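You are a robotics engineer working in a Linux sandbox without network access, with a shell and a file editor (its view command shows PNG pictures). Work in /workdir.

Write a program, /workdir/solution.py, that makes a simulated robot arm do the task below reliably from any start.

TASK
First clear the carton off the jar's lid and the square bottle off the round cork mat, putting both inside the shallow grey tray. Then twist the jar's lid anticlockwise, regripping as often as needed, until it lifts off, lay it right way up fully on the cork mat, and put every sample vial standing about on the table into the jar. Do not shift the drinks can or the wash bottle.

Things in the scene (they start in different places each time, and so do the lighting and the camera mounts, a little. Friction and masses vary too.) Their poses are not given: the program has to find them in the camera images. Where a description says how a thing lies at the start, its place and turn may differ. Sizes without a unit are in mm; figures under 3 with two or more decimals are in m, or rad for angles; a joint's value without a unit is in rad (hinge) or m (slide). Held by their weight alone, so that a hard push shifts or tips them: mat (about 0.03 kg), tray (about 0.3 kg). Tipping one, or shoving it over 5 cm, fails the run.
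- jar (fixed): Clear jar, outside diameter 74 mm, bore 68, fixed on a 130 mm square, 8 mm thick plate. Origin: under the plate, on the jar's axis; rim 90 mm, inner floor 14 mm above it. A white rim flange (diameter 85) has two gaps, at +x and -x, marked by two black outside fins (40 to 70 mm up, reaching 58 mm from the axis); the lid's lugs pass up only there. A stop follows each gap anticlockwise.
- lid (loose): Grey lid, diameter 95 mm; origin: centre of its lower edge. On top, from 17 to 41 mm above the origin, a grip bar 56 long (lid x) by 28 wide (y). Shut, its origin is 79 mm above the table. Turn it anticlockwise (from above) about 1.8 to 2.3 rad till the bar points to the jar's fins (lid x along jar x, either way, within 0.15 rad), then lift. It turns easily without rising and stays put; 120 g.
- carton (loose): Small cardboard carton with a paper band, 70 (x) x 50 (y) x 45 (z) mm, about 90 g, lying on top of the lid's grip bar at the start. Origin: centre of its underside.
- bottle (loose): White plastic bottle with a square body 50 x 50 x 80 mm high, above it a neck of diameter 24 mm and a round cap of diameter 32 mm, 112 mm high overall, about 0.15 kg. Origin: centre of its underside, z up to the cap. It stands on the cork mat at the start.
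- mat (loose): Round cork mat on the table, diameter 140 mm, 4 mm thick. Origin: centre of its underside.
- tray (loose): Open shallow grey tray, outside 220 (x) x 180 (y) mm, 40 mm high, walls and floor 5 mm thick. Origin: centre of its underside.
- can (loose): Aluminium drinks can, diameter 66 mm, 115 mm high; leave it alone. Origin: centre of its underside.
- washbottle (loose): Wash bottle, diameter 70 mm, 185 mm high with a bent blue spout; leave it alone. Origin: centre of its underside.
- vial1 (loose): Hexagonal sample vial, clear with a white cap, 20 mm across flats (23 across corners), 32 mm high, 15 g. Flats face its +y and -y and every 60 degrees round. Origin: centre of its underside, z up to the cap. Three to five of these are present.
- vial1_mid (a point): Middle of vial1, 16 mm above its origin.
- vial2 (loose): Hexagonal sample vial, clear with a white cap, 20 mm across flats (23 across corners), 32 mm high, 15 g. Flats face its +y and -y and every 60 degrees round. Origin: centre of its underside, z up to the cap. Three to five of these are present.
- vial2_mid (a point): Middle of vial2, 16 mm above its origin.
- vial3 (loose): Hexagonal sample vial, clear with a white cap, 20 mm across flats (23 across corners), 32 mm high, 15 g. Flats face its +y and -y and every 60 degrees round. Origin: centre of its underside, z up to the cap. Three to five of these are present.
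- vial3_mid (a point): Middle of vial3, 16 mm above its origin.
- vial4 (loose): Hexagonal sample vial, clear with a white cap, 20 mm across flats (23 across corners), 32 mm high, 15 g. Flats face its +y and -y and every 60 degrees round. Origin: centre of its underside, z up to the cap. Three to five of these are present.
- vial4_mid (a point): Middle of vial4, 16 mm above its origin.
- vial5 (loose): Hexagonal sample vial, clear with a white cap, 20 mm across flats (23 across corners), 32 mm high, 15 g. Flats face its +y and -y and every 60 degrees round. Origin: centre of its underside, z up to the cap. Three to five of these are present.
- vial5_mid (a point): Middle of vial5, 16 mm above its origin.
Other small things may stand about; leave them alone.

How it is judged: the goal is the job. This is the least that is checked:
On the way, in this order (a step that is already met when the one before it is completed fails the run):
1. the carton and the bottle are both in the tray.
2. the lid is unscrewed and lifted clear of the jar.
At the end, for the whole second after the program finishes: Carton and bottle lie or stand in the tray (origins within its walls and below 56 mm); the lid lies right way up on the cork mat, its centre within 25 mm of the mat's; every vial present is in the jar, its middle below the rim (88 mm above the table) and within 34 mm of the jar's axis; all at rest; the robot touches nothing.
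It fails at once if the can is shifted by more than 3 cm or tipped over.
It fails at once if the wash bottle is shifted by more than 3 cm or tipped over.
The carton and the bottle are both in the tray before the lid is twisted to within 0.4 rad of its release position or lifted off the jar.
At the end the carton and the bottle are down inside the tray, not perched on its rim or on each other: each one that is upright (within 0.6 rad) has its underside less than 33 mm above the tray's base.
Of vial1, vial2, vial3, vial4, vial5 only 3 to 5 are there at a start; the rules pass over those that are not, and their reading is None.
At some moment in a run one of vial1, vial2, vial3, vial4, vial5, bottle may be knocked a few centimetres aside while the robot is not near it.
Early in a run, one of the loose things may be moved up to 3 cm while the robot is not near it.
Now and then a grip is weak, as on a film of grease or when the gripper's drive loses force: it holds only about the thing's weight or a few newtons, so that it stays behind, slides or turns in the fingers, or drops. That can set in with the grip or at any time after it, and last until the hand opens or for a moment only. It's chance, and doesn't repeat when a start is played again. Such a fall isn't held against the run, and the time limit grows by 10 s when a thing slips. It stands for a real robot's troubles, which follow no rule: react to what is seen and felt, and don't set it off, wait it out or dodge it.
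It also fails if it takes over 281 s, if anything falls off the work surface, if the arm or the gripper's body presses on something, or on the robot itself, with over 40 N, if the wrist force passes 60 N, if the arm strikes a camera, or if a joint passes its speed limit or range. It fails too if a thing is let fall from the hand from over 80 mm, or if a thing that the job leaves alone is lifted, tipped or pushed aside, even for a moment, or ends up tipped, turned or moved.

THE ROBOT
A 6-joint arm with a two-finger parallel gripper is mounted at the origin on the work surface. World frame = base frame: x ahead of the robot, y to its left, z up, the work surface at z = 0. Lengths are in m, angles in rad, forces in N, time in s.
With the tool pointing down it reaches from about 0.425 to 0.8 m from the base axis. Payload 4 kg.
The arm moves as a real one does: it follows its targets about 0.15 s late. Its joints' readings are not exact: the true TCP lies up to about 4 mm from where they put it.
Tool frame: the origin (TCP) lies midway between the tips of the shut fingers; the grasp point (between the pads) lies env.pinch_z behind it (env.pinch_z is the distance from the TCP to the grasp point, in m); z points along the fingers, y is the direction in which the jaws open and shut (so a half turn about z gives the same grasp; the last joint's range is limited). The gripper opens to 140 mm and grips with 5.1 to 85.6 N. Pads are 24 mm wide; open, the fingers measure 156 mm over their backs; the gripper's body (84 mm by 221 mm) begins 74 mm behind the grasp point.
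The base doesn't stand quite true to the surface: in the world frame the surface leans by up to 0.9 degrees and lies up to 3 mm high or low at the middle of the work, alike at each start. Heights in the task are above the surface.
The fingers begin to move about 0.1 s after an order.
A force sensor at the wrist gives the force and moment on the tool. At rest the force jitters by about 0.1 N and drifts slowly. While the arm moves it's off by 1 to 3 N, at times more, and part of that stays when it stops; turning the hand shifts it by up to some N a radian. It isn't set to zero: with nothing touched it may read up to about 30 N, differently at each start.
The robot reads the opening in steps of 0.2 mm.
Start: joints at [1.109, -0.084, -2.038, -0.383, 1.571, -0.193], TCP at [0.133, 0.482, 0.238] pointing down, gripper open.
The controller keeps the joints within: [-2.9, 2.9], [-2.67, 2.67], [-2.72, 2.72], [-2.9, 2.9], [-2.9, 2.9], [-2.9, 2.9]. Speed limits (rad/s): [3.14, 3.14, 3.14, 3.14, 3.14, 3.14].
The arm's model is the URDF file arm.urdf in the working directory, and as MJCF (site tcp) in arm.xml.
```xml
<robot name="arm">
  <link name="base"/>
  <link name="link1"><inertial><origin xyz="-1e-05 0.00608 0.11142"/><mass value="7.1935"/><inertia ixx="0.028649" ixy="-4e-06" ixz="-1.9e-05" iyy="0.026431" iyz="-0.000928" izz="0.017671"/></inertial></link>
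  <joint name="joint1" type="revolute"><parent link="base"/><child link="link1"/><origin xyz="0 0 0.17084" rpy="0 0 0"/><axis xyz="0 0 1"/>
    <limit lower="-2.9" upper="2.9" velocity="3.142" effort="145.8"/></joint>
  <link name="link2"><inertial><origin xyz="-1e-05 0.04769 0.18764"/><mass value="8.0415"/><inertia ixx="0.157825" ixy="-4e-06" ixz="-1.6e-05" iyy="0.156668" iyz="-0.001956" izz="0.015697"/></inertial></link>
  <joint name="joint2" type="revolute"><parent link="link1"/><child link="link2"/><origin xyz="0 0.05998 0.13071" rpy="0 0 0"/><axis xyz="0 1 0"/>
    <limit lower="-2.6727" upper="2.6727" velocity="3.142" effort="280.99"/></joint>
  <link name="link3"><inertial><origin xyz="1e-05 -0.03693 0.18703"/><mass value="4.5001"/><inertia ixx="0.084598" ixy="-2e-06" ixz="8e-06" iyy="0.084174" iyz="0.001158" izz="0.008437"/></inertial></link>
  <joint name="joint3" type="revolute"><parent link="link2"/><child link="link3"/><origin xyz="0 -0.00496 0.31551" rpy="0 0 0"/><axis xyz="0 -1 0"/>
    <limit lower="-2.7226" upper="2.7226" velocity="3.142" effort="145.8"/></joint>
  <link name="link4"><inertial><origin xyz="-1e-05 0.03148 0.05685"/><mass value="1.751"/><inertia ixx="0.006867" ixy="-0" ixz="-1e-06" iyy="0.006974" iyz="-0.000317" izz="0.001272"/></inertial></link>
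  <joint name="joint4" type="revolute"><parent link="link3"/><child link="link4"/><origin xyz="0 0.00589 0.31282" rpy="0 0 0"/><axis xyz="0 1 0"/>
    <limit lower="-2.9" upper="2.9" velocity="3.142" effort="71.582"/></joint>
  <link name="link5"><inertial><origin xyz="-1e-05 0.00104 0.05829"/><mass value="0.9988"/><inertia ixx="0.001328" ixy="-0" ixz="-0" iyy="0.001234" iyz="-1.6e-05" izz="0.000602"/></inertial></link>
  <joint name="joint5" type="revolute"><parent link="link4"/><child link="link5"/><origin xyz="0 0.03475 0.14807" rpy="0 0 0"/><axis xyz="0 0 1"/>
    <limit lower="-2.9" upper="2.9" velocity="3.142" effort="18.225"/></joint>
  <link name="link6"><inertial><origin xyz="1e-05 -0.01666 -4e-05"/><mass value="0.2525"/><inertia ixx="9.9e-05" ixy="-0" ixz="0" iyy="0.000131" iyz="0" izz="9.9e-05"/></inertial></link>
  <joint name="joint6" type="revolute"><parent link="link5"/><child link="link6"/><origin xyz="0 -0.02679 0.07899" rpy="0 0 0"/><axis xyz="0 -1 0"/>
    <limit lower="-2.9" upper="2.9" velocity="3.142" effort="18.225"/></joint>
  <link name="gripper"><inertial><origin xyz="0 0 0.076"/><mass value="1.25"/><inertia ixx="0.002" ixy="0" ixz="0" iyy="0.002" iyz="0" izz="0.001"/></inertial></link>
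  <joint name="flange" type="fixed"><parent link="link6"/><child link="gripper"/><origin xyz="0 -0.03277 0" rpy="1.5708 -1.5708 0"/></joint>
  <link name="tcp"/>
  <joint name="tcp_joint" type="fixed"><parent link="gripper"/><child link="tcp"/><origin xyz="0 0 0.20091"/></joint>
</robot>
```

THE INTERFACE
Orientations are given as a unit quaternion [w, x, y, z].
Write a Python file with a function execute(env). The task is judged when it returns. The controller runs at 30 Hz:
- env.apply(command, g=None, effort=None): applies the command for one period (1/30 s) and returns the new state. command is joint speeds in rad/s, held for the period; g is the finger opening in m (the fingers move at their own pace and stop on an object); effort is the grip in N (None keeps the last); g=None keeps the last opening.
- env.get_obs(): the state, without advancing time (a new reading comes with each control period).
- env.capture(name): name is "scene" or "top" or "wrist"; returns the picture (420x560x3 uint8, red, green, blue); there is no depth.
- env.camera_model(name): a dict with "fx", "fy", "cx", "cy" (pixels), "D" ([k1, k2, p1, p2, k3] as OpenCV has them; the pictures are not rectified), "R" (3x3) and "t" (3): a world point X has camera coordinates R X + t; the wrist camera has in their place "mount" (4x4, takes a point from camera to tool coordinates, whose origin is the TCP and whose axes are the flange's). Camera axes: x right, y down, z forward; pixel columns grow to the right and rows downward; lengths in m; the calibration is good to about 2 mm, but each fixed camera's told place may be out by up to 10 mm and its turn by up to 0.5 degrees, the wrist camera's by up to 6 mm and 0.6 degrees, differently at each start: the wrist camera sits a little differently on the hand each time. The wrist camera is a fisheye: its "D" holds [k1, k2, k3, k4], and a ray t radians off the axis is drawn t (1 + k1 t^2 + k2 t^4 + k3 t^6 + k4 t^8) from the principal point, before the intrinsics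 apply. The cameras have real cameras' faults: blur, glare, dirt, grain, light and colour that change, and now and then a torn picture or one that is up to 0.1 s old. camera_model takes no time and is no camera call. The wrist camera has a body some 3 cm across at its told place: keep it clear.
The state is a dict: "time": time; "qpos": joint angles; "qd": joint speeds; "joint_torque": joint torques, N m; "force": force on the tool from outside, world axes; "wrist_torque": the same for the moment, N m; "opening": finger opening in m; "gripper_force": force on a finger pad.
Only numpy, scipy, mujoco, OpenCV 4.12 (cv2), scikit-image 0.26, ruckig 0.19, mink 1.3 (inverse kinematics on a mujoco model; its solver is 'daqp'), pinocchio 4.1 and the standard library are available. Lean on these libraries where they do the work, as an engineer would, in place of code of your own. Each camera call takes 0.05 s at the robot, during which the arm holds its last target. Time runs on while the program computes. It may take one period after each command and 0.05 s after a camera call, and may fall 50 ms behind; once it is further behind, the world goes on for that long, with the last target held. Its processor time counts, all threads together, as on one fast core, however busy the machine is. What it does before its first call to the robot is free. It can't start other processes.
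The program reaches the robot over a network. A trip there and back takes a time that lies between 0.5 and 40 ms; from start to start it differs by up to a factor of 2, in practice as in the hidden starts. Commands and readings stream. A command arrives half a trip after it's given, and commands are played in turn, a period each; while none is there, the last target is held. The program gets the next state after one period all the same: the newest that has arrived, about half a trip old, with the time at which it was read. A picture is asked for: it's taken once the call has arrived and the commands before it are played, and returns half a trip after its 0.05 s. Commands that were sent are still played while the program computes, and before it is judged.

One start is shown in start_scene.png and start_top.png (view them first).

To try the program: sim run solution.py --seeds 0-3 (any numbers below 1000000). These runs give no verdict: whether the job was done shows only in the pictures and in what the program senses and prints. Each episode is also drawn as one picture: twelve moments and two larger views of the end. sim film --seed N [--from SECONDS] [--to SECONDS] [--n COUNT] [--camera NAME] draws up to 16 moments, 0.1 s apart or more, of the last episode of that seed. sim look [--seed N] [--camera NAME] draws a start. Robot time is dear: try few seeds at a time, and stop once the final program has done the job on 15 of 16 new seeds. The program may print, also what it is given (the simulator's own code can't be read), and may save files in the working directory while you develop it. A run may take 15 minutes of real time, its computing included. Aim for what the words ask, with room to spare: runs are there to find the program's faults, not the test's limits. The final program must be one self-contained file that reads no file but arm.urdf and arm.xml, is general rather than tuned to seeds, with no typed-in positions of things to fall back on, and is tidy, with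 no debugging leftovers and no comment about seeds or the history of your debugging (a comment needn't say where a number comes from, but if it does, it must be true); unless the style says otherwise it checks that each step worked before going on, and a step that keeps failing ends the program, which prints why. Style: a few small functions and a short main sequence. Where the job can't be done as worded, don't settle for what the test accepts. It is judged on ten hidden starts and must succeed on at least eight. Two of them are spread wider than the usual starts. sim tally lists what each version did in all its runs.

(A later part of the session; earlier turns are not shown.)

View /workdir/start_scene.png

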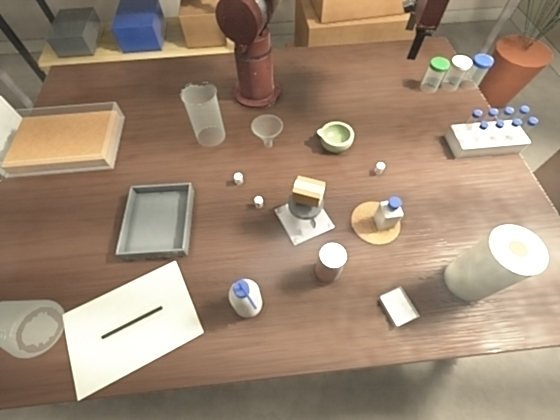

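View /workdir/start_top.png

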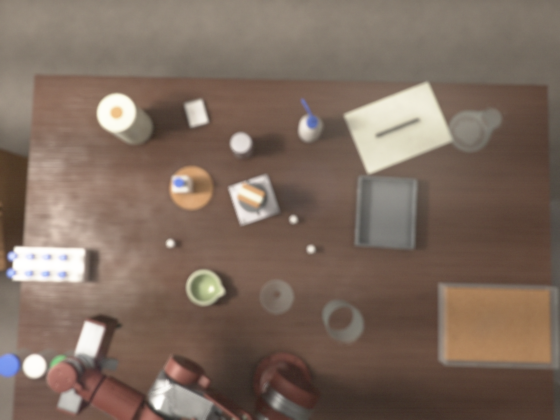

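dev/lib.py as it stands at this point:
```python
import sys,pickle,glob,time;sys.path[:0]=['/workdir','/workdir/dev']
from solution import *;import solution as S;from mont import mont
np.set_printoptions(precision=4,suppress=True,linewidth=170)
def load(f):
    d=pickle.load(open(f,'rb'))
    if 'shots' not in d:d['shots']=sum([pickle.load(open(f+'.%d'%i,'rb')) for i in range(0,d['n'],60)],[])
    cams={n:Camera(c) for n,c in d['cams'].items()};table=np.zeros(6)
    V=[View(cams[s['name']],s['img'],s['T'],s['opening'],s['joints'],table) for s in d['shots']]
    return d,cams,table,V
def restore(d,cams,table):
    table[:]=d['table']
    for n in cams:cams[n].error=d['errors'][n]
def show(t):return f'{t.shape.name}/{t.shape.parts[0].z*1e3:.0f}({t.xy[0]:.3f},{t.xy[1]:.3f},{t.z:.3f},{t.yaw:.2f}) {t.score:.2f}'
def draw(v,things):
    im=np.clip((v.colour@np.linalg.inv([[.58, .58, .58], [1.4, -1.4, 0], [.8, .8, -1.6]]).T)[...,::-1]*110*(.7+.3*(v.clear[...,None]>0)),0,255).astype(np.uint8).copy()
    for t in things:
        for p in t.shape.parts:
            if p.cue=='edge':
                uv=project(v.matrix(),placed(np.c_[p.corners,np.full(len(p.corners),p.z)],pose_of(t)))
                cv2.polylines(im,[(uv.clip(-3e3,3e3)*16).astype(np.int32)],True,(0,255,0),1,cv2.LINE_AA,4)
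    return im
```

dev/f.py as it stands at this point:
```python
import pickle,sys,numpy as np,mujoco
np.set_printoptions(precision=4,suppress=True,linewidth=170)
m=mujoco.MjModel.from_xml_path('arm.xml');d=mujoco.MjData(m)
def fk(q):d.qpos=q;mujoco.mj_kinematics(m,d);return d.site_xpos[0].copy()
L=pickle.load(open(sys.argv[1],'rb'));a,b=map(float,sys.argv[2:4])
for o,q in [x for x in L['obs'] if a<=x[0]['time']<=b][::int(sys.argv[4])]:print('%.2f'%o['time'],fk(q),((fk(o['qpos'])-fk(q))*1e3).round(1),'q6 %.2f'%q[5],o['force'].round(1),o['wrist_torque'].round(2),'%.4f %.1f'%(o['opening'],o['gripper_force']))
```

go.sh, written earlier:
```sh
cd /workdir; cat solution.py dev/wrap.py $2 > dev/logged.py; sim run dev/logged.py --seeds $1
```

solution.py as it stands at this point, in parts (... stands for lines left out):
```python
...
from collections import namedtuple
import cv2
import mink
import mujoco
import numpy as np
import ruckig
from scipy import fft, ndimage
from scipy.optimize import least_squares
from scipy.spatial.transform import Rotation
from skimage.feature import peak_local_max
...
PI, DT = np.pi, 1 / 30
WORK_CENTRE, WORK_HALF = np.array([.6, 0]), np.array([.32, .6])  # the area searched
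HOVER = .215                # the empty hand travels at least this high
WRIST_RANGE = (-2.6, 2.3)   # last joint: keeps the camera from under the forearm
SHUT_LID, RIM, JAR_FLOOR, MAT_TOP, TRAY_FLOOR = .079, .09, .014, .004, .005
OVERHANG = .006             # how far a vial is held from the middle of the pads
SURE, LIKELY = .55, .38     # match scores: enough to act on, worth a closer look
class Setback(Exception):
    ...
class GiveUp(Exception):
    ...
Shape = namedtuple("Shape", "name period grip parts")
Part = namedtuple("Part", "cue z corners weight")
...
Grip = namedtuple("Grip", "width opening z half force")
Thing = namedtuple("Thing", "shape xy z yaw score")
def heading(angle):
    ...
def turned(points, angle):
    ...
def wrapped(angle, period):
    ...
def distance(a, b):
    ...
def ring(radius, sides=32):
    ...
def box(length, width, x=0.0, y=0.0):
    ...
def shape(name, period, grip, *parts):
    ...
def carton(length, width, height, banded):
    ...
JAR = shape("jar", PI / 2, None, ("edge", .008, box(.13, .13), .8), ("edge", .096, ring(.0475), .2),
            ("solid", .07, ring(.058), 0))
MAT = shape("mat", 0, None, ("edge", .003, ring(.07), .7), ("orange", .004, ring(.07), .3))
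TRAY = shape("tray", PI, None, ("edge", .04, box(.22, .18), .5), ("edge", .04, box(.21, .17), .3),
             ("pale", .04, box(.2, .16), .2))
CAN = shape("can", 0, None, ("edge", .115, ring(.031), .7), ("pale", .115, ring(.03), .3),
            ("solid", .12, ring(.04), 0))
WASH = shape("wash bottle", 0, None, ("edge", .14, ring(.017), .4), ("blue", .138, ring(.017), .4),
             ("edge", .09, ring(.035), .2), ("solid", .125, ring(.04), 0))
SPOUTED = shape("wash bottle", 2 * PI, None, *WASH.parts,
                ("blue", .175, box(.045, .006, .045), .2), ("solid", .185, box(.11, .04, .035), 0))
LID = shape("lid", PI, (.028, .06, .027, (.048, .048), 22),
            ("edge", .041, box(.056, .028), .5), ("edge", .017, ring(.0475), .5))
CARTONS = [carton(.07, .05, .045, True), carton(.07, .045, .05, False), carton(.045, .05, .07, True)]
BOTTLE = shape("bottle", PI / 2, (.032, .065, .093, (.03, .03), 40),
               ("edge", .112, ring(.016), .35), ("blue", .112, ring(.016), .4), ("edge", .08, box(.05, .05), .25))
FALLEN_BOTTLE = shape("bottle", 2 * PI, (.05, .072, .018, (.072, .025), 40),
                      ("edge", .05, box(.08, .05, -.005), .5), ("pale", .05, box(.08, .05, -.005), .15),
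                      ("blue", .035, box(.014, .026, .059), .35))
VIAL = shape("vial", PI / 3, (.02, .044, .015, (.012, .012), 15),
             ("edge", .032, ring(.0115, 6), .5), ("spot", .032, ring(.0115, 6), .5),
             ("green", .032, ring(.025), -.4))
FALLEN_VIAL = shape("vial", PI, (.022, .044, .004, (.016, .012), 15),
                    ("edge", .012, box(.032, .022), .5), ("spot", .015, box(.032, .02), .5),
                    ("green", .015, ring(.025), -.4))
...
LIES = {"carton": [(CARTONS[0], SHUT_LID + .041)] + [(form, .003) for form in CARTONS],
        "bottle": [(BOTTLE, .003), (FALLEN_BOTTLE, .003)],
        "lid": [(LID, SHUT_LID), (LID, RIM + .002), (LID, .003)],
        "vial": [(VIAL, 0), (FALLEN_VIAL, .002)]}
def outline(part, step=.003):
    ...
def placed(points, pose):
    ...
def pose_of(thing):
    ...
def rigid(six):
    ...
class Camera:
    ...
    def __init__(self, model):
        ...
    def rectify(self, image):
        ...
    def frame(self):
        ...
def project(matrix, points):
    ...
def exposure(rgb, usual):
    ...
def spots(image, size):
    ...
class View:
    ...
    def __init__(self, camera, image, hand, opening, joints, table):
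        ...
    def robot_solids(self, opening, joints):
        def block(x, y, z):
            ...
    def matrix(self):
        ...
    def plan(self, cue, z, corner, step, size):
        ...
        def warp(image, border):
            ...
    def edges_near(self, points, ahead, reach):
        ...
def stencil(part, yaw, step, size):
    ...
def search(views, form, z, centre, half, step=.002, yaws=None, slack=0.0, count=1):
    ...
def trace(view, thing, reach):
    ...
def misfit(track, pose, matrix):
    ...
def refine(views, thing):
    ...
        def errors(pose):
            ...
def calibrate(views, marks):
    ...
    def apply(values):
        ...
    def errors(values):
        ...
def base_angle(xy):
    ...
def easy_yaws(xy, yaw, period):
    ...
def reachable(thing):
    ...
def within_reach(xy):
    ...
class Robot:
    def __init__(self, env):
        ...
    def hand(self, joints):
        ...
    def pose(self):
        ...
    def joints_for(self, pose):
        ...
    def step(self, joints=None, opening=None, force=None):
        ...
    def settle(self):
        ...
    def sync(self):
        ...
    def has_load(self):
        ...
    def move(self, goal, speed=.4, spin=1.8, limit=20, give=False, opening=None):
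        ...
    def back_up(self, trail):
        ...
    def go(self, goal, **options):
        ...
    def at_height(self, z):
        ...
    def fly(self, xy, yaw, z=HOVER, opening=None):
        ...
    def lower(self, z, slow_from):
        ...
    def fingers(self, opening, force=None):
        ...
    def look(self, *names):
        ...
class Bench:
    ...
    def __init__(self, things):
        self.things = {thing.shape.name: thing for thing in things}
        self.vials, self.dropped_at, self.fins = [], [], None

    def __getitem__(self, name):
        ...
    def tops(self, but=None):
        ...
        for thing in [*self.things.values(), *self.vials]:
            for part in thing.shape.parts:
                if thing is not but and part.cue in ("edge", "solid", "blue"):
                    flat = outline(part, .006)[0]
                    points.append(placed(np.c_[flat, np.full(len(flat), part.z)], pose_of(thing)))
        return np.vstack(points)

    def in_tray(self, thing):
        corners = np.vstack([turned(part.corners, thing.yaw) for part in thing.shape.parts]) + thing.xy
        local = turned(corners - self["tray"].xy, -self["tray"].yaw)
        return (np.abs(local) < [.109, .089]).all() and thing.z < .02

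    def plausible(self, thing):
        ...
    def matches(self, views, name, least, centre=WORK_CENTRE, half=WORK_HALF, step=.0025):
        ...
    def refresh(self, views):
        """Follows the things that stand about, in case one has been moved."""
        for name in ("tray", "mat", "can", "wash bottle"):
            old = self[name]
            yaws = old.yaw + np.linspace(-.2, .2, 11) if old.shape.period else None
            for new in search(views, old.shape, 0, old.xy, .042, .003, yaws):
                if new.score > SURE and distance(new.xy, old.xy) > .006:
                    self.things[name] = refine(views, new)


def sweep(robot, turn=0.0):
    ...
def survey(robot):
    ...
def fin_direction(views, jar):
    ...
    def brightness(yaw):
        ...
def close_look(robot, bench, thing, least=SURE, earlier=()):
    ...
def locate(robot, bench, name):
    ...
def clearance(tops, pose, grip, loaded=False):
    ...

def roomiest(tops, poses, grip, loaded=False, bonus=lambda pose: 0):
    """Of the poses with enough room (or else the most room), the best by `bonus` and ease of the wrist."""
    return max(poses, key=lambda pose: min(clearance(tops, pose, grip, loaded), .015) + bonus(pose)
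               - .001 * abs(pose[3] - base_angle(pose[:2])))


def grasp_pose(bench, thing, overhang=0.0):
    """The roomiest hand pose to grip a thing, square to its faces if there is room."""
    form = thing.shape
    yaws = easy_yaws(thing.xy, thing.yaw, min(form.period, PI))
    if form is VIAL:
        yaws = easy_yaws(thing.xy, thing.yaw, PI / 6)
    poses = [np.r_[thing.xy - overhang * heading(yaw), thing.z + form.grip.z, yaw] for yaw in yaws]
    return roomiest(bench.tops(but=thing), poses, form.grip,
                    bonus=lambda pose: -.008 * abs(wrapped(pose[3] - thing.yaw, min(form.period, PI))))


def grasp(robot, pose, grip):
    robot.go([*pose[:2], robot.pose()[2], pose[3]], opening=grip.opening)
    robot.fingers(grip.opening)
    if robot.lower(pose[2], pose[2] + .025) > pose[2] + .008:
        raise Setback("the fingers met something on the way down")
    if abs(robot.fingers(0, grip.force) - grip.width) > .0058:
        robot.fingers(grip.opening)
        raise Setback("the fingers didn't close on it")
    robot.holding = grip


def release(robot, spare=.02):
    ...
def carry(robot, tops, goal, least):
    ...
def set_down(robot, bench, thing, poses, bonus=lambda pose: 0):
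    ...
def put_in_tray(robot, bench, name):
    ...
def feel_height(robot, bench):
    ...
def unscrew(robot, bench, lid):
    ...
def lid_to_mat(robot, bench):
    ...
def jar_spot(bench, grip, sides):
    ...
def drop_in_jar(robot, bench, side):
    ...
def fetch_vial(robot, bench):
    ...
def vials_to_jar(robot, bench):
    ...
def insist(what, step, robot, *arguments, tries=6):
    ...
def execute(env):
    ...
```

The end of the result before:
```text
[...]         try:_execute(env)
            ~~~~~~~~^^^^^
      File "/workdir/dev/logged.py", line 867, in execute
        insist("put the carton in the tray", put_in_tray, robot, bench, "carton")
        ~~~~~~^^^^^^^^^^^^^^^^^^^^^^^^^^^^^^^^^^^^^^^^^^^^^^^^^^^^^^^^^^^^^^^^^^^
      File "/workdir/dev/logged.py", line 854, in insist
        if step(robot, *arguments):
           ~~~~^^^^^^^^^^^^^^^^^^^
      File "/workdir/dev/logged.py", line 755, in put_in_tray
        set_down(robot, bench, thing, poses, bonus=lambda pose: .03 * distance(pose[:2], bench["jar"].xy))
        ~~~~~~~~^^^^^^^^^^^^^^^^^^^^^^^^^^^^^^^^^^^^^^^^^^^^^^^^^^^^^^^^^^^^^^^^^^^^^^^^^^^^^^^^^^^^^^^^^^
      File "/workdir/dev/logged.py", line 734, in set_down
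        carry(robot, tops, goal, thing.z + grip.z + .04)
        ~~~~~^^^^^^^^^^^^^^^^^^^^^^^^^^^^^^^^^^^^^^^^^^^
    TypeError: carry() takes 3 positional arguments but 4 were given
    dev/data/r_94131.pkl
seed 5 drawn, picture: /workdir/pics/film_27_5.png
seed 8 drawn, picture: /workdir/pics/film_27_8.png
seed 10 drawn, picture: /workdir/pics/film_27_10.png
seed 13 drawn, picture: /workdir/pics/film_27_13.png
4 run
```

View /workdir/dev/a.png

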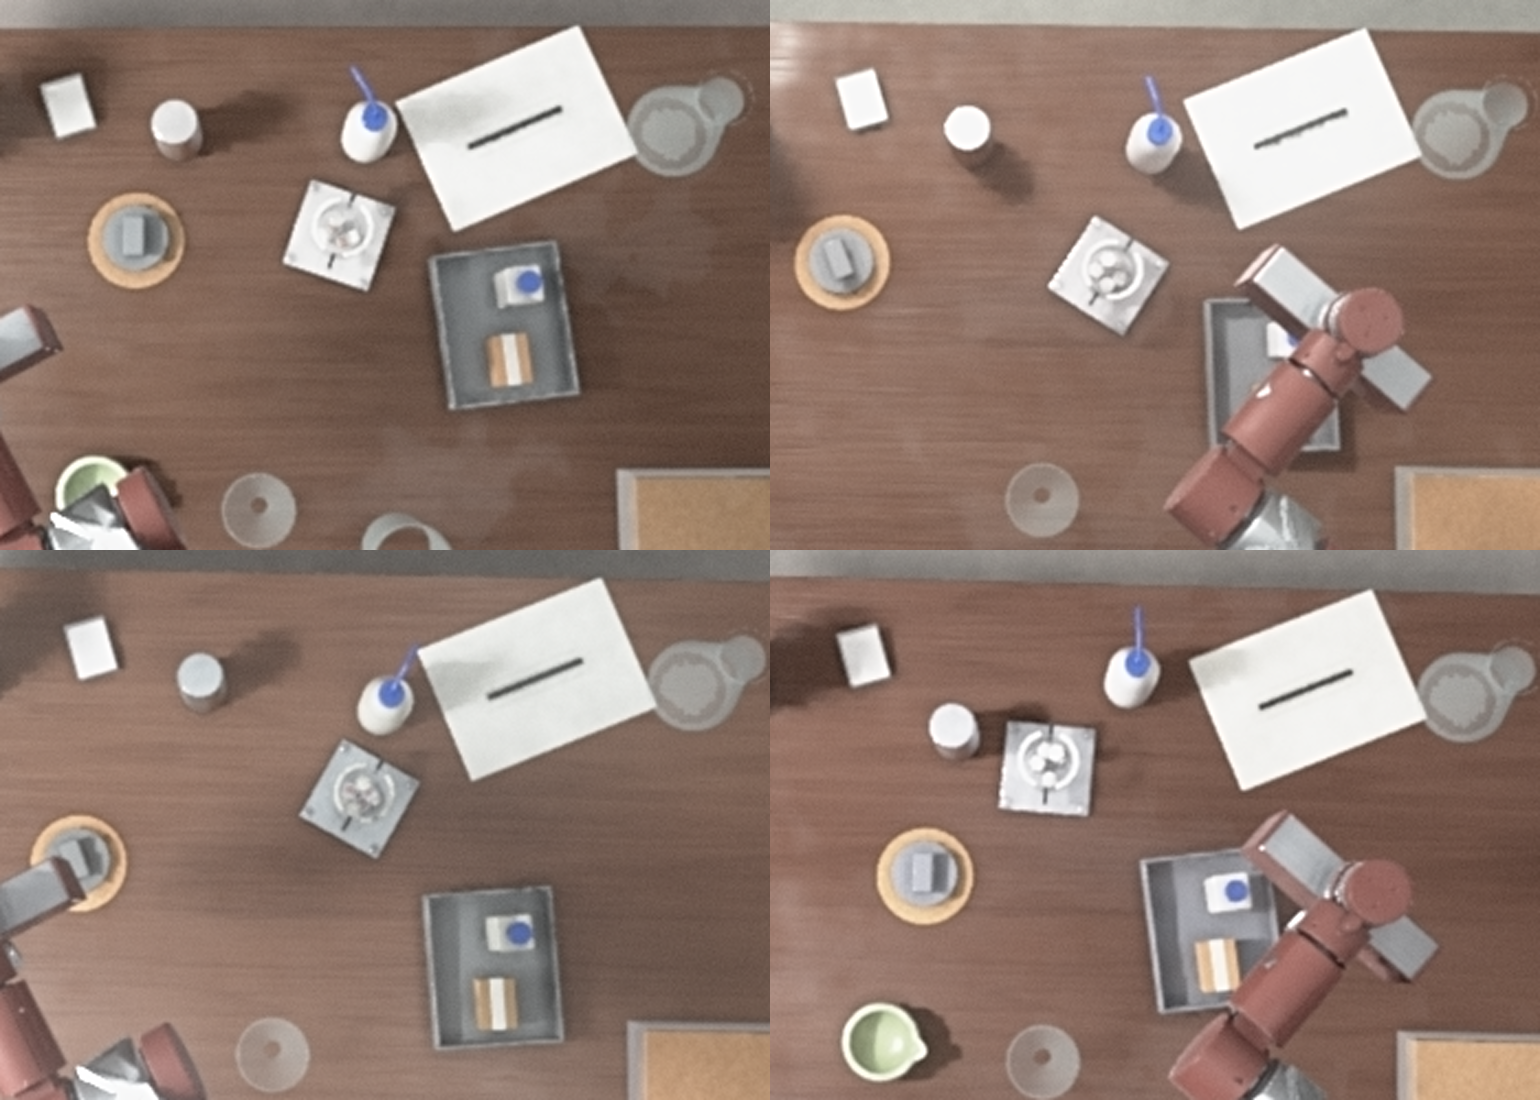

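```bash
cd /workdir; python - <<'E'
s=open('solution.py').read()
def R(a,b):
    global s
    assert s.count(a)==1,(s.count(a),a);s=s.replace(a,b)
R('''        self.vials, self.dropped_at, self.fins = [], [], None
''','''        self.vials, self.dropped_at, self.fins = [], [], None
        self.latest_view = None
''')
R('''        """Follows the things that stand about, in case one has been moved."""
''','''        """Follows the things that stand about, in case one has been moved."""
        self.latest_view = views[-1]
''')
R('''    def in_tray(''','''    def clutter(self, pose, grip):
        """From 0 to 1, how little the place where a finger would come down looks like bare table."""
        pale = []
        for side in (-1, 1):
            finger = pose[:2] + turned([0, side * (grip.opening / 2 + .008)], pose[3])
            cue, seen = self.latest_view.plan("pale", .02, finger - .01, .002, (11, 11))
            pale.append(cue.sum() / (seen.sum() + 1e-6))
        return max(pale)

    def in_tray(''')
a=s.index("def grasp_pose(");b=s.index("def grasp(")
s=s[:a]+'''def grasp_pose(bench, thing, overhang=0.0):
    """The roomiest hand pose to grip a thing square to its faces; a standing vial may be gripped askew."""
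    grip, period, askew = thing.shape.grip, min(thing.shape.period, PI), thing.shape is VIAL
    poses = [np.r_[thing.xy - overhang * heading(yaw), thing.z + grip.z, yaw]
             for yaw in easy_yaws(thing.xy, thing.yaw, period / 2 if askew else period)]

    def bonus(pose):
        return -.008 * (abs(wrapped(pose[3] - thing.yaw, period)) + bench.clutter(pose, grip)) if askew else 0

    return roomiest(bench.tops(but=thing), poses, grip, bonus=bonus)


'''+s[b:]
open('solution.py','w').write(s)
E
sed -i 's/tops,goal)/tops,goal,least)/' dev/fault.py dev/fault2.py;  sh dev/go.sh 5,8,10,13 "dev/f1.py dev/fault2.py" | cut -c1-230 | grep -v "table \[\|jar(0"
```

```text
seed 5: ran (156.4 s, 9.56 s of it while the program computed)
  peaks (forces smoothed over 0.04 s; joint_speed as a share of its limit): {'wrist_N': 10.43, 'joint_speed': 0.78}
  printed:
       [14.7] SWEEP 0 vial(0.537,0.180,0.000,0.15) 0.87; vial(0.485,-0.040,0.000,0.15) 0.85; vial(0.340,0.307,0.000,0.90) 0.81
       [23.1] see 1 carton/45(0.542,0.077,0.120,0.61) 0.81
       [26.9]   grasp [0.543 0.077 0.141 0.608] open 0.0497 f 30.0
       [28.0]   INJECT drop at [0.561 0.016 0.181 0.55 ]
     28.4 s  put the carton in the tray: it slipped from the fingers
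       [31.3] see 2 carton/45(0.579,-0.036,0.003,0.61) 0.83
       [36.3]   grasp [ 0.579 -0.035  0.019  0.631] open 0.0497 f 30.0
       [40.8]   release [ 0.67  -0.357  0.027  0.198] open 0.0497 f 30.0 th 0.0000
       [44.8] see 3 carton/45(0.670,-0.357,0.003,0.20) 0.86
     44.8 s  done: put the carton in the tray
       [48.9] see 4 bottle(0.472,0.270,0.003,0.25) 0.86
       [53.0]   grasp [0.472 0.27  0.096 0.26 ] open 0.0312 f 40.0
       [59.4]   release [ 0.577 -0.401  0.097 -1.372] open 0.0312 f 40.0 th 0.0000
       [63.0] see 5 bottle(0.593,-0.435,0.003,0.17) 0.92; bottle/50(0.657,-0.421,0.003,3.34) 0.61
     63.0 s  done: put the bottle in the tray
     69.0 s  done: feel the lid's height
       [72.0] see 6 lid(0.536,0.075,0.079,0.88) 0.71
       [77.9]   grasp [ 0.536  0.074  0.106 -2.271] open 0.0280 f 21.9
       [87.1]   release [0.486 0.288 0.032 0.393] open 0.0280 f 21.9 th -0.0013
       [90.9] see 7 lid(0.488,0.288,0.003,0.38) 0.82
     90.9 s  done: move the lid to the mat
       [94.0] see 8 vial(0.537,0.180,0.000,0.41) 0.91
       [100.5]   grasp [ 0.538  0.186  0.015 -1.685] open 0.0200 f 14.9
       [102.6]   INJECT drop at [ 0.546  0.088  0.131 -0.206]
    103.1 s  put the vials in the jar: it slipped from the fingers
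       [106.8] see 9 vial(0.485,-0.041,0.000,0.23) 0.89
       [113.1]   grasp [ 0.484 -0.047  0.015 -1.877] open 0.0200 f 15.0
       [119.2]   release [ 0.525  0.075  0.052 -0.   ] open 0.0200 f 15.0 th -0.0013
       [123.2] see 10 vial(0.338,0.309,0.000,0.99) 0.87
       [127.7]   grasp [0.334 0.304 0.013 0.992] open 0.0200 f 15.0
       [129.8]   INJECT drop at [ 0.458  0.157  0.131 -0.573]
    130.2 s  put the vials in the jar: it slipped from the fingers
       [133.6] see 11 
       [136.2] see 12 vial/12(0.435,0.139,0.002,0.24) 0.85
       [141.3]   grasp [0.429 0.138 0.005 0.229] open 0.0221 f 15.0
       [146.6]   release [ 0.536  0.068  0.066 -1.571] open 0.0221 f 15.9 th -0.0013
       [154.4] SWEEP 13 
    154.4 s  done: put the vials in the jar
    dev/data/r_ee40f.pkl
seed 8: ran (63.89 s, 7.65 s of it while the program computed)
  peaks (forces smoothed over 0.04 s; joint_speed as a share of its limit): {'wrist_N': 14.36, 'joint_speed': 0.78}
  printed:
       [14.7] SWEEP 0 vial(0.490,-0.095,0.000,0.90) 0.87; vial(0.552,0.128,0.000,0.90) 0.86; vial(0.530,0.353,0.000,0.15) 0.86
       [23.7] see 1 carton/45(0.556,-0.001,0.120,1.37) 0.78
       [27.5]   grasp [ 5.57e-01 -1.00e-03  1.40e-01  1.38e+00] open 0.0497 f 30.0
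       [28.5]   INJECT drop at [ 0.568 -0.033  0.18   1.252]
     28.9 s  put the carton in the tray: it slipped from the fingers
       [31.8] see 2 carton/45(0.612,-0.111,0.003,2.80) 0.75
     36.0 s  put the carton in the tray: the fingers met something on the way down
       [39.3] see 3 carton/45(0.611,-0.110,0.003,2.80) 0.81
     42.7 s  put the carton in the tray: the fingers met something on the way down
       [45.9] see 4 carton/45(0.611,-0.110,0.003,2.80) 0.81
     49.2 s  put the carton in the tray: the fingers met something on the way down
       [52.5] see 5 carton/45(0.612,-0.110,0.003,2.80) 0.81
     55.8 s  put the carton in the tray: the fingers met something on the way down
       [59.1] see 6 carton/45(0.611,-0.110,0.003,2.80) 0.81
     62.4 s  put the carton in the tray: the fingers met something on the way down
    Stopped: could not put the carton in the tray: the fingers met something on the way down
    dev/data/r_f96f2.pkl
seed 10: ran (187.8 s, 11.38 s of it while the program computed)
  peaks (forces smoothed over 0.04 s; joint_speed as a share of its limit): {'wrist_N': 7.56, 'joint_speed': 0.64}
  printed:
       [14.8] SWEEP 0 vial(0.485,0.093,0.000,0.15) 0.88; vial(0.453,-0.042,0.000,0.90) 0.87; vial(0.568,0.430,0.000,0.90) 0.87; vial(0.352,0.290,0.000,0.90) 0.84
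       [23.8] see 1 carton/45(0.651,-0.109,0.120,0.41) 0.74
       [27.6]   grasp [ 0.652 -0.108  0.14   0.435] open 0.0497 f 29.9
       [28.7]   INJECT drop at [ 0.628 -0.158  0.18   0.341]
     29.1 s  put the carton in the tray: it slipped from the fingers
       [32.0] see 2 carton/45(0.557,-0.234,0.003,1.37) 0.80
       [37.7]   grasp [ 0.557 -0.234  0.019 -1.756] open 0.0497 f 30.0
       [42.0]   release [ 0.535 -0.363  0.024 -0.034] open 0.0497 f 30.0 th 0.0000
       [45.8] see 3 carton/45(0.535,-0.363,0.003,0.00) 0.81
     45.8 s  done: put the carton in the tray
       [49.8] see 4 bottle(0.515,0.255,0.003,0.91) 0.84
       [54.0]   grasp [0.514 0.256 0.095 0.893] open 0.0312 f 40.0
       [60.4]   release [ 0.634 -0.391  0.097 -0.034] open 0.0312 f 40.0 th 0.0000
       [64.1] see 5 bottle(0.634,-0.391,0.003,1.49) 0.87
     64.1 s  done: put the bottle in the tray
     69.1 s  done: feel the lid's height
       [72.2] see 6 lid(0.649,-0.105,0.079,0.63) 0.78
       [78.0]   grasp [ 0.649 -0.106  0.106 -2.534] open 0.0278 f 22.0
       [87.0]   release [0.53  0.264 0.031 0.393] open 0.0278 f 22.0 th 0.0012
       [90.8] see 7 lid(0.532,0.266,0.003,0.38) 0.80
     90.8 s  done: move the lid to the mat
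       [93.5] see 8 vial(0.528,0.085,0.000,0.41) 0.92
       [98.3]   grasp [0.523 0.082 0.016 0.424] open 0.0197 f 15.0
       [99.9]   INJECT drop at [ 0.601 -0.029  0.131 -0.049]
    100.3 s  put the vials in the jar: it slipped from the fingers
       [103.6] see 9 vial(0.452,-0.043,0.000,0.99) 0.92
       [108.2]   grasp [ 0.446 -0.043  0.015 -0.046] open 0.0197 f 15.0
       [113.8]   release [ 0.661 -0.111  0.052 -0.393] open 0.0197 f 15.0 th 0.0012
       [118.5] see 10 vial(0.568,0.432,0.000,0.64) 0.91
       [123.1]   grasp [0.572 0.436 0.015 0.646] open 0.0197 f 15.0
       [125.9]   INJECT drop at [ 0.633 -0.045  0.131 -0.281]
    126.3 s  put the vials in the jar: it slipped from the fingers
       [130.1] see 11 vial(0.350,0.292,0.000,0.76) 0.87
       [134.8]   grasp [0.355 0.296 0.014 0.715] open 0.0197 f 15.0
    135.2 s  put the vials in the jar: it slipped from the fingers
       [139.2] see 12 
       [141.9] see 13 vial/12(0.618,-0.023,0.002,0.36) 0.58
    146.0 s  put the vials in the jar: the fingers met something on the way down
       [150.0] see 14 vial(0.351,0.292,0.000,0.76) 0.87
       [154.3]   grasp [0.355 0.296 0.015 0.733] open 0.0197 f 15.0
       [160.5]   release [ 0.641 -0.103  0.052 -0.393] open 0.0197 f 15.0 th 0.0012
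       [164.4] see 15 vial/12(0.618,-0.020,0.002,0.12) 0.81
       [169.0]   grasp [ 0.612 -0.02   0.011  0.107] open 0.0208 f 14.4
       [174.0]   release [ 0.656 -0.102  0.056  0.785] open 0.0208 f 14.4 th 0.0012
       [181.5] SWEEP 16 vial(0.675,-0.453,0.000,0.15) 0.45
       [185.8] see 17 
    185.8 s  done: put the vials in the jar
    dev/data/r_9355a.pkl
seed 13: ran (215.2 s, 12.63 s of it while the program computed)
  peaks (forces smoothed over 0.04 s; joint_speed as a share of its limit): {'wrist_N': 9.93, 'joint_speed': 0.75}
  printed:
       [14.7] SWEEP 0 vial(0.555,0.142,0.000,0.15) 0.89; vial(0.462,-0.155,0.000,0.15) 0.85; vial(0.443,0.307,0.000,0.15) 0.85; vial(0.425,0.438,0.000,0.15) 0.81
       [23.2] see 1 carton/45(0.710,-0.029,0.120,0.68) 0.79
       [27.1]   grasp [ 0.71  -0.028  0.14   0.651] open 0.0497 f 30.0
       [28.2]   INJECT drop at [ 0.665 -0.088  0.18   0.511]
     28.6 s  put the carton in the tray: it slipped from the fingers
       [31.5] see 2 
       [37.8] SWEEP 3 carton/45(0.640,-0.114,0.003,0.30) 0.70; carton/50(0.286,-0.537,0.003,1.57) 0.44; carton/70(0.292,-0.516,0.003,0.00) 0.41; carton/70(0.673,0.243,0.003,0.65) 0.38; carton/50(0.289,-0.573,0.003,1.57) 0.37
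       [41.9] see 4 carton/45(0.640,-0.114,0.003,0.27) 0.74
       [46.3]   grasp [ 0.64  -0.113  0.018  0.287] open 0.0497 f 30.0
       [50.5]   release [ 0.502 -0.308  0.023  0.003] open 0.0497 f 30.0 th 0.0000
       [54.4] see 5 carton/45(0.502,-0.308,0.003,0.00) 0.80
     54.4 s  done: put the carton in the tray
       [58.2] see 6 bottle(0.674,0.240,0.003,0.66) 0.87
       [62.3]   grasp [0.674 0.241 0.095 0.693] open 0.0312 f 40.0
       [68.3]   release [ 0.602 -0.333  0.098  0.003] open 0.0312 f 40.0 th 0.0000
       [72.0] see 7 bottle(0.602,-0.333,0.003,0.08) 0.87
     72.0 s  done: put the bottle in the tray
     77.4 s  done: feel the lid's height
       [80.4] see 8 lid(0.714,-0.029,0.079,0.50) 0.68
       [84.5]   grasp [ 0.714 -0.028  0.106  0.488] open 0.0278 f 22.0
       [88.2]   release [ 0.714 -0.028  0.106  2.426] open 0.0278 f 22.0 th -0.0013
       [92.9] see 9 lid(0.716,-0.029,0.079,2.39) 0.72
       [97.7]   grasp [ 0.716 -0.029  0.106 -0.735] open 0.0280 f 21.9
       [104.1]   release [ 0.672  0.223  0.031 -0.   ] open 0.0280 f 21.9 th -0.0013
       [107.9] see 10 lid(0.672,0.223,0.003,0.00) 0.87
    107.9 s  done: move the lid to the mat
       [110.8] see 11 vial(0.553,0.143,0.000,0.99) 0.90
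       [115.4]   grasp [ 0.559  0.143  0.014 -0.041] open 0.0197 f 15.0
       [117.1]   INJECT drop at [ 0.678  0.003  0.131 -0.008]
    117.5 s  put the vials in the jar: it slipped from the fingers
       [121.5] see 12 vial(0.459,-0.157,0.000,0.29) 0.95
       [126.7]   grasp [ 0.456 -0.153  0.015 -0.782] open 0.0197 f 15.0
       [132.5]   release [ 0.726 -0.033  0.052 -0.393] open 0.0197 f 15.0 th -0.0013
       [137.0] see 13 vial(0.440,0.309,0.000,0.23) 0.84
       [141.4]   grasp [0.445 0.31  0.011 0.2  ] open 0.0200 f 15.0
       [143.3]   INJECT drop at [ 0.606  0.109  0.131 -0.645]
    143.7 s  put the vials in the jar: it slipped from the fingers
       [147.8] see 14 vial(0.432,0.503,0.000,0.12) 0.78
       [152.4]   grasp [0.437 0.504 0.009 0.107] open 0.0200 f 15.0
       [159.0]   release [ 0.712 -0.018  0.052 -1.178] open 0.0200 f 15.0 th -0.0013
       [162.6] see 15 
       [165.2] see 16 vial(0.617,0.036,0.000,0.29) 0.61
    170.6 s  put the vials in the jar: the fingers didn't close on it
       [173.9] see 17 vial/12(0.608,0.036,0.002,0.89) 0.92
       [179.4]   grasp [0.604 0.031 0.004 0.881] open 0.0221 f 15.0
       [185.1]   release [ 0.719 -0.035  0.052 -1.178] open 0.0221 f 15.0 th -0.0013
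       [192.5] SWEEP 18 vial/12(0.598,-0.088,0.002,1.35) 0.77
       [196.2] see 19 vial/12(0.597,-0.090,0.002,1.36) 0.92
       [200.5]   grasp [ 0.595 -0.095  0.009 -1.805] open 0.0202 f 13.0
       [205.9]   release [ 0.709 -0.026  0.052 -0.393] open 0.0202 f 13.0 th -0.0013
       [213.2] SWEEP 20 
    213.2 s  done: put the vials in the jar
    dev/data/r_94131.pkl
seed 5 drawn, picture: /workdir/pics/film_31_5.png
seed 8 drawn, picture: /workdir/pics/film_31_8.png
seed 10 drawn, picture: /workdir/pics/film_31_10.png
seed 13 drawn, picture: /workdir/pics/film_31_13.png
4 run
```

```bash
cd /workdir; python - <<'E'
import sys;sys.path.insert(0,'dev');from lib import *
ims=[]
for f,looks in(('f96f2',(3,)),('9355a',(12,13,15)),('ee40f',(11,5))):
    d,cams,table,V=load(f'dev/data/r_{f}.pkl');restore(d,cams,table)
    for l in looks:
        L=d['looks'][l];c=L['found'][0][0] if L['found'] else L['centre']
        for i in (L['views'][0],L['views'][-1]):
            u=project(V[i].matrix(),np.array([[*c,.02]]))[0];im=draw(V[i],[]);ims.append(cv2.resize(cv2.getRectSubPix(im,(260,260),tuple(map(float,u))),(420,420),interpolation=2))
ims+=[cv2.resize(cv2.imread(f'pics/film_31_{s}.png')[675:][60:380,760:1080],(420,420),interpolation=2) for s in(5,8,10,13)]
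mont(ims,4,'dev/a.png')
E
python dev/f.py dev/data/r_f96f2.pkl 41.6 42.7 3;python dev/f.py dev/data/r_ee40f.pkl 57 59.8 5
```

View /workdir/dev/a.png

```text
41.60 [ 0.6109 -0.1098  0.0508] [ 1.6 -0.5  2.4] q6 0.01 [-0.2  0.8  6.8] [ 0.06  0.06 -0.01] 0.0801 0.0
41.70 [ 0.6109 -0.1098  0.0508] [ 1.3 -0.3  1.9] q6 0.01 [-0.4  1.4  6.9] [ 0.07  0.07 -0.01] 0.0801 0.0
41.80 [ 0.6109 -0.1098  0.0504] [ 1.  -0.2  2. ] q6 0.01 [-0.5  1.4  6.7] [0.07 0.08 0.  ] 0.0801 0.0
41.90 [ 0.6109 -0.1098  0.0479] [ 1.  -0.2  4. ] q6 0.01 [-0.3  1.   6.8] [0.05 0.07 0.  ] 0.0801 0.0
42.00 [ 0.611  -0.1099  0.0454] [ 1.  -0.2  4.8] q6 0.01 [0.2 1.  6.6] [ 0.07  0.07 -0.01] 0.0801 0.0
42.10 [ 0.611  -0.1099  0.0429] [ 0.6 -0.   4.4] q6 0.01 [-0.4  0.8  6.6] [ 0.07  0.07 -0.01] 0.0801 0.0
42.20 [ 0.611  -0.1099  0.0404] [ 0.6 -0.   4.4] q6 0.01 [-0.2  1.2  6.6] [ 0.07  0.08 -0.02] 0.0801 0.0
42.30 [ 0.611  -0.1099  0.0438] [ 1.7 -0.5  0.2] q6 0.01 [-3.   3.2 18.7] [ 0.06  0.91 -0.2 ] 0.0801 6.3
42.40 [ 0.611  -0.1099  0.0438] [ 1.5 -0.5  0.3] q6 0.01 [0.9 1.1 9.6] [-0.09 -0.17  0.04] 0.0801 1.4
42.50 [ 0.611  -0.1099  0.0438] [ 0.9 -0.2  0.3] q6 0.01 [1.1 0.4 7.9] [-0.06 -0.11  0.03] 0.0801 0.8
42.60 [ 0.611  -0.1099  0.0438] [ 0.7 -0.1  0.3] q6 0.01 [0.8 0.8 7.5] [-0.02 -0.08  0.03] 0.0801 0.5
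42.70 [ 0.611  -0.1099  0.0438] [ 0.5 -0.1  0.4] q6 0.01 [0.9 0.6 7.2] [-0.   -0.03  0.  ] 0.0801 0.3
57.02 [ 0.5738 -0.399   0.237 ] [-0.   0.7  3.8] q6 0.63 [ 2.3 -9.3 -3.3] [-0.66 -0.09 -0.33] 0.0312 40.0
57.19 [ 0.5742 -0.3992  0.2091] [ 1.  -0.4 27.3] q6 0.63 [ 2.4 -9.7 -1.1] [-0.67 -0.07 -0.33] 0.0312 40.0
57.36 [ 0.5748 -0.3996  0.1676] [ 0.4 -0.3 37.5] q6 0.63 [ 1.2 -9.5 -3.4] [-0.68 -0.03 -0.34] 0.0312 40.0
57.52 [ 0.5753 -0.4     0.1313] [-0.  -0.1 32.4] q6 0.63 [ 2.  -9.4 -3.1] [-0.7  -0.05 -0.35] 0.0312 40.0
57.69 [ 0.5755 -0.4001  0.1206] [-1.1  0.8  8.8] q6 0.63 [  2.  -10.   -4.8] [-0.72 -0.03 -0.34] 0.0312 40.0
57.86 [ 0.5755 -0.4001  0.1206] [ 0.2 -0.1  1.8] q6 0.63 [  2.2 -10.1  -3.6] [-0.69 -0.05 -0.34] 0.0312 40.0
58.02 [ 0.5755 -0.4001  0.1206] [ 0.9 -0.7  2.5] q6 0.63 [ 2.  -9.6 -3. ] [-0.67 -0.02 -0.34] 0.0312 40.0
58.19 [ 0.5755 -0.4001  0.1201] [ 0.7 -0.4  2.1] q6 0.63 [  1.8 -10.1  -3.2] [-0.69 -0.04 -0.32] 0.0312 40.0
58.36 [ 0.5756 -0.4001  0.1161] [ 0.7 -0.5  4.9] q6 0.63 [ 2.2 -9.9 -2.9] [-0.69 -0.05 -0.34] 0.0312 40.0
58.52 [ 0.5756 -0.4002  0.1119] [ 0.3 -0.1  4.4] q6 0.63 [ 2.  -9.8 -4. ] [-0.68 -0.03 -0.35] 0.0312 40.0
58.69 [ 0.5757 -0.4002  0.1077] [ 0.4 -0.2  4.6] q6 0.63 [ 2.1 -9.6 -3.1] [-0.7  -0.03 -0.34] 0.0312 40.0
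58.86 [ 0.5757 -0.4003  0.1036] [ 0.4 -0.2  4.6] q6 0.63 [ 1.6 -9.6 -2.6] [-0.68 -0.03 -0.34] 0.0312 40.0
59.02 [ 0.5758 -0.4003  0.0994] [ 0.7 -0.5  5.1] q6 0.63 [ 1.8 -9.8  1.2] [-0.6   0.08 -0.35] 0.0312 40.0
59.19 [ 0.5757 -0.4002  0.1044] [ 1.6 -1.4  0.1] q6 0.63 [  2.7 -10.3   2.7] [-0.84 -0.12 -0.34] 0.0312 40.0
59.36 [ 0.5757 -0.4002  0.1044] [ 0.5 -0.2  0.1] q6 0.63 [  2.3 -10.2  -1.3] [-0.77 -0.15 -0.35] 0.0312 40.0
59.52 [ 0.5757 -0.4002  0.1044] [0.2 0.  0. ] q6 0.63 [ 2.  -9.8 -1.7] [-0.74 -0.1  -0.33] 0.0312 40.0
59.69 [ 0.5757 -0.4002  0.1044] [0.2 0.  0.3] q6 0.63 [ 1.9 -9.9 -1.3] [-0.69 -0.04 -0.34] 0.0493 0.0
```

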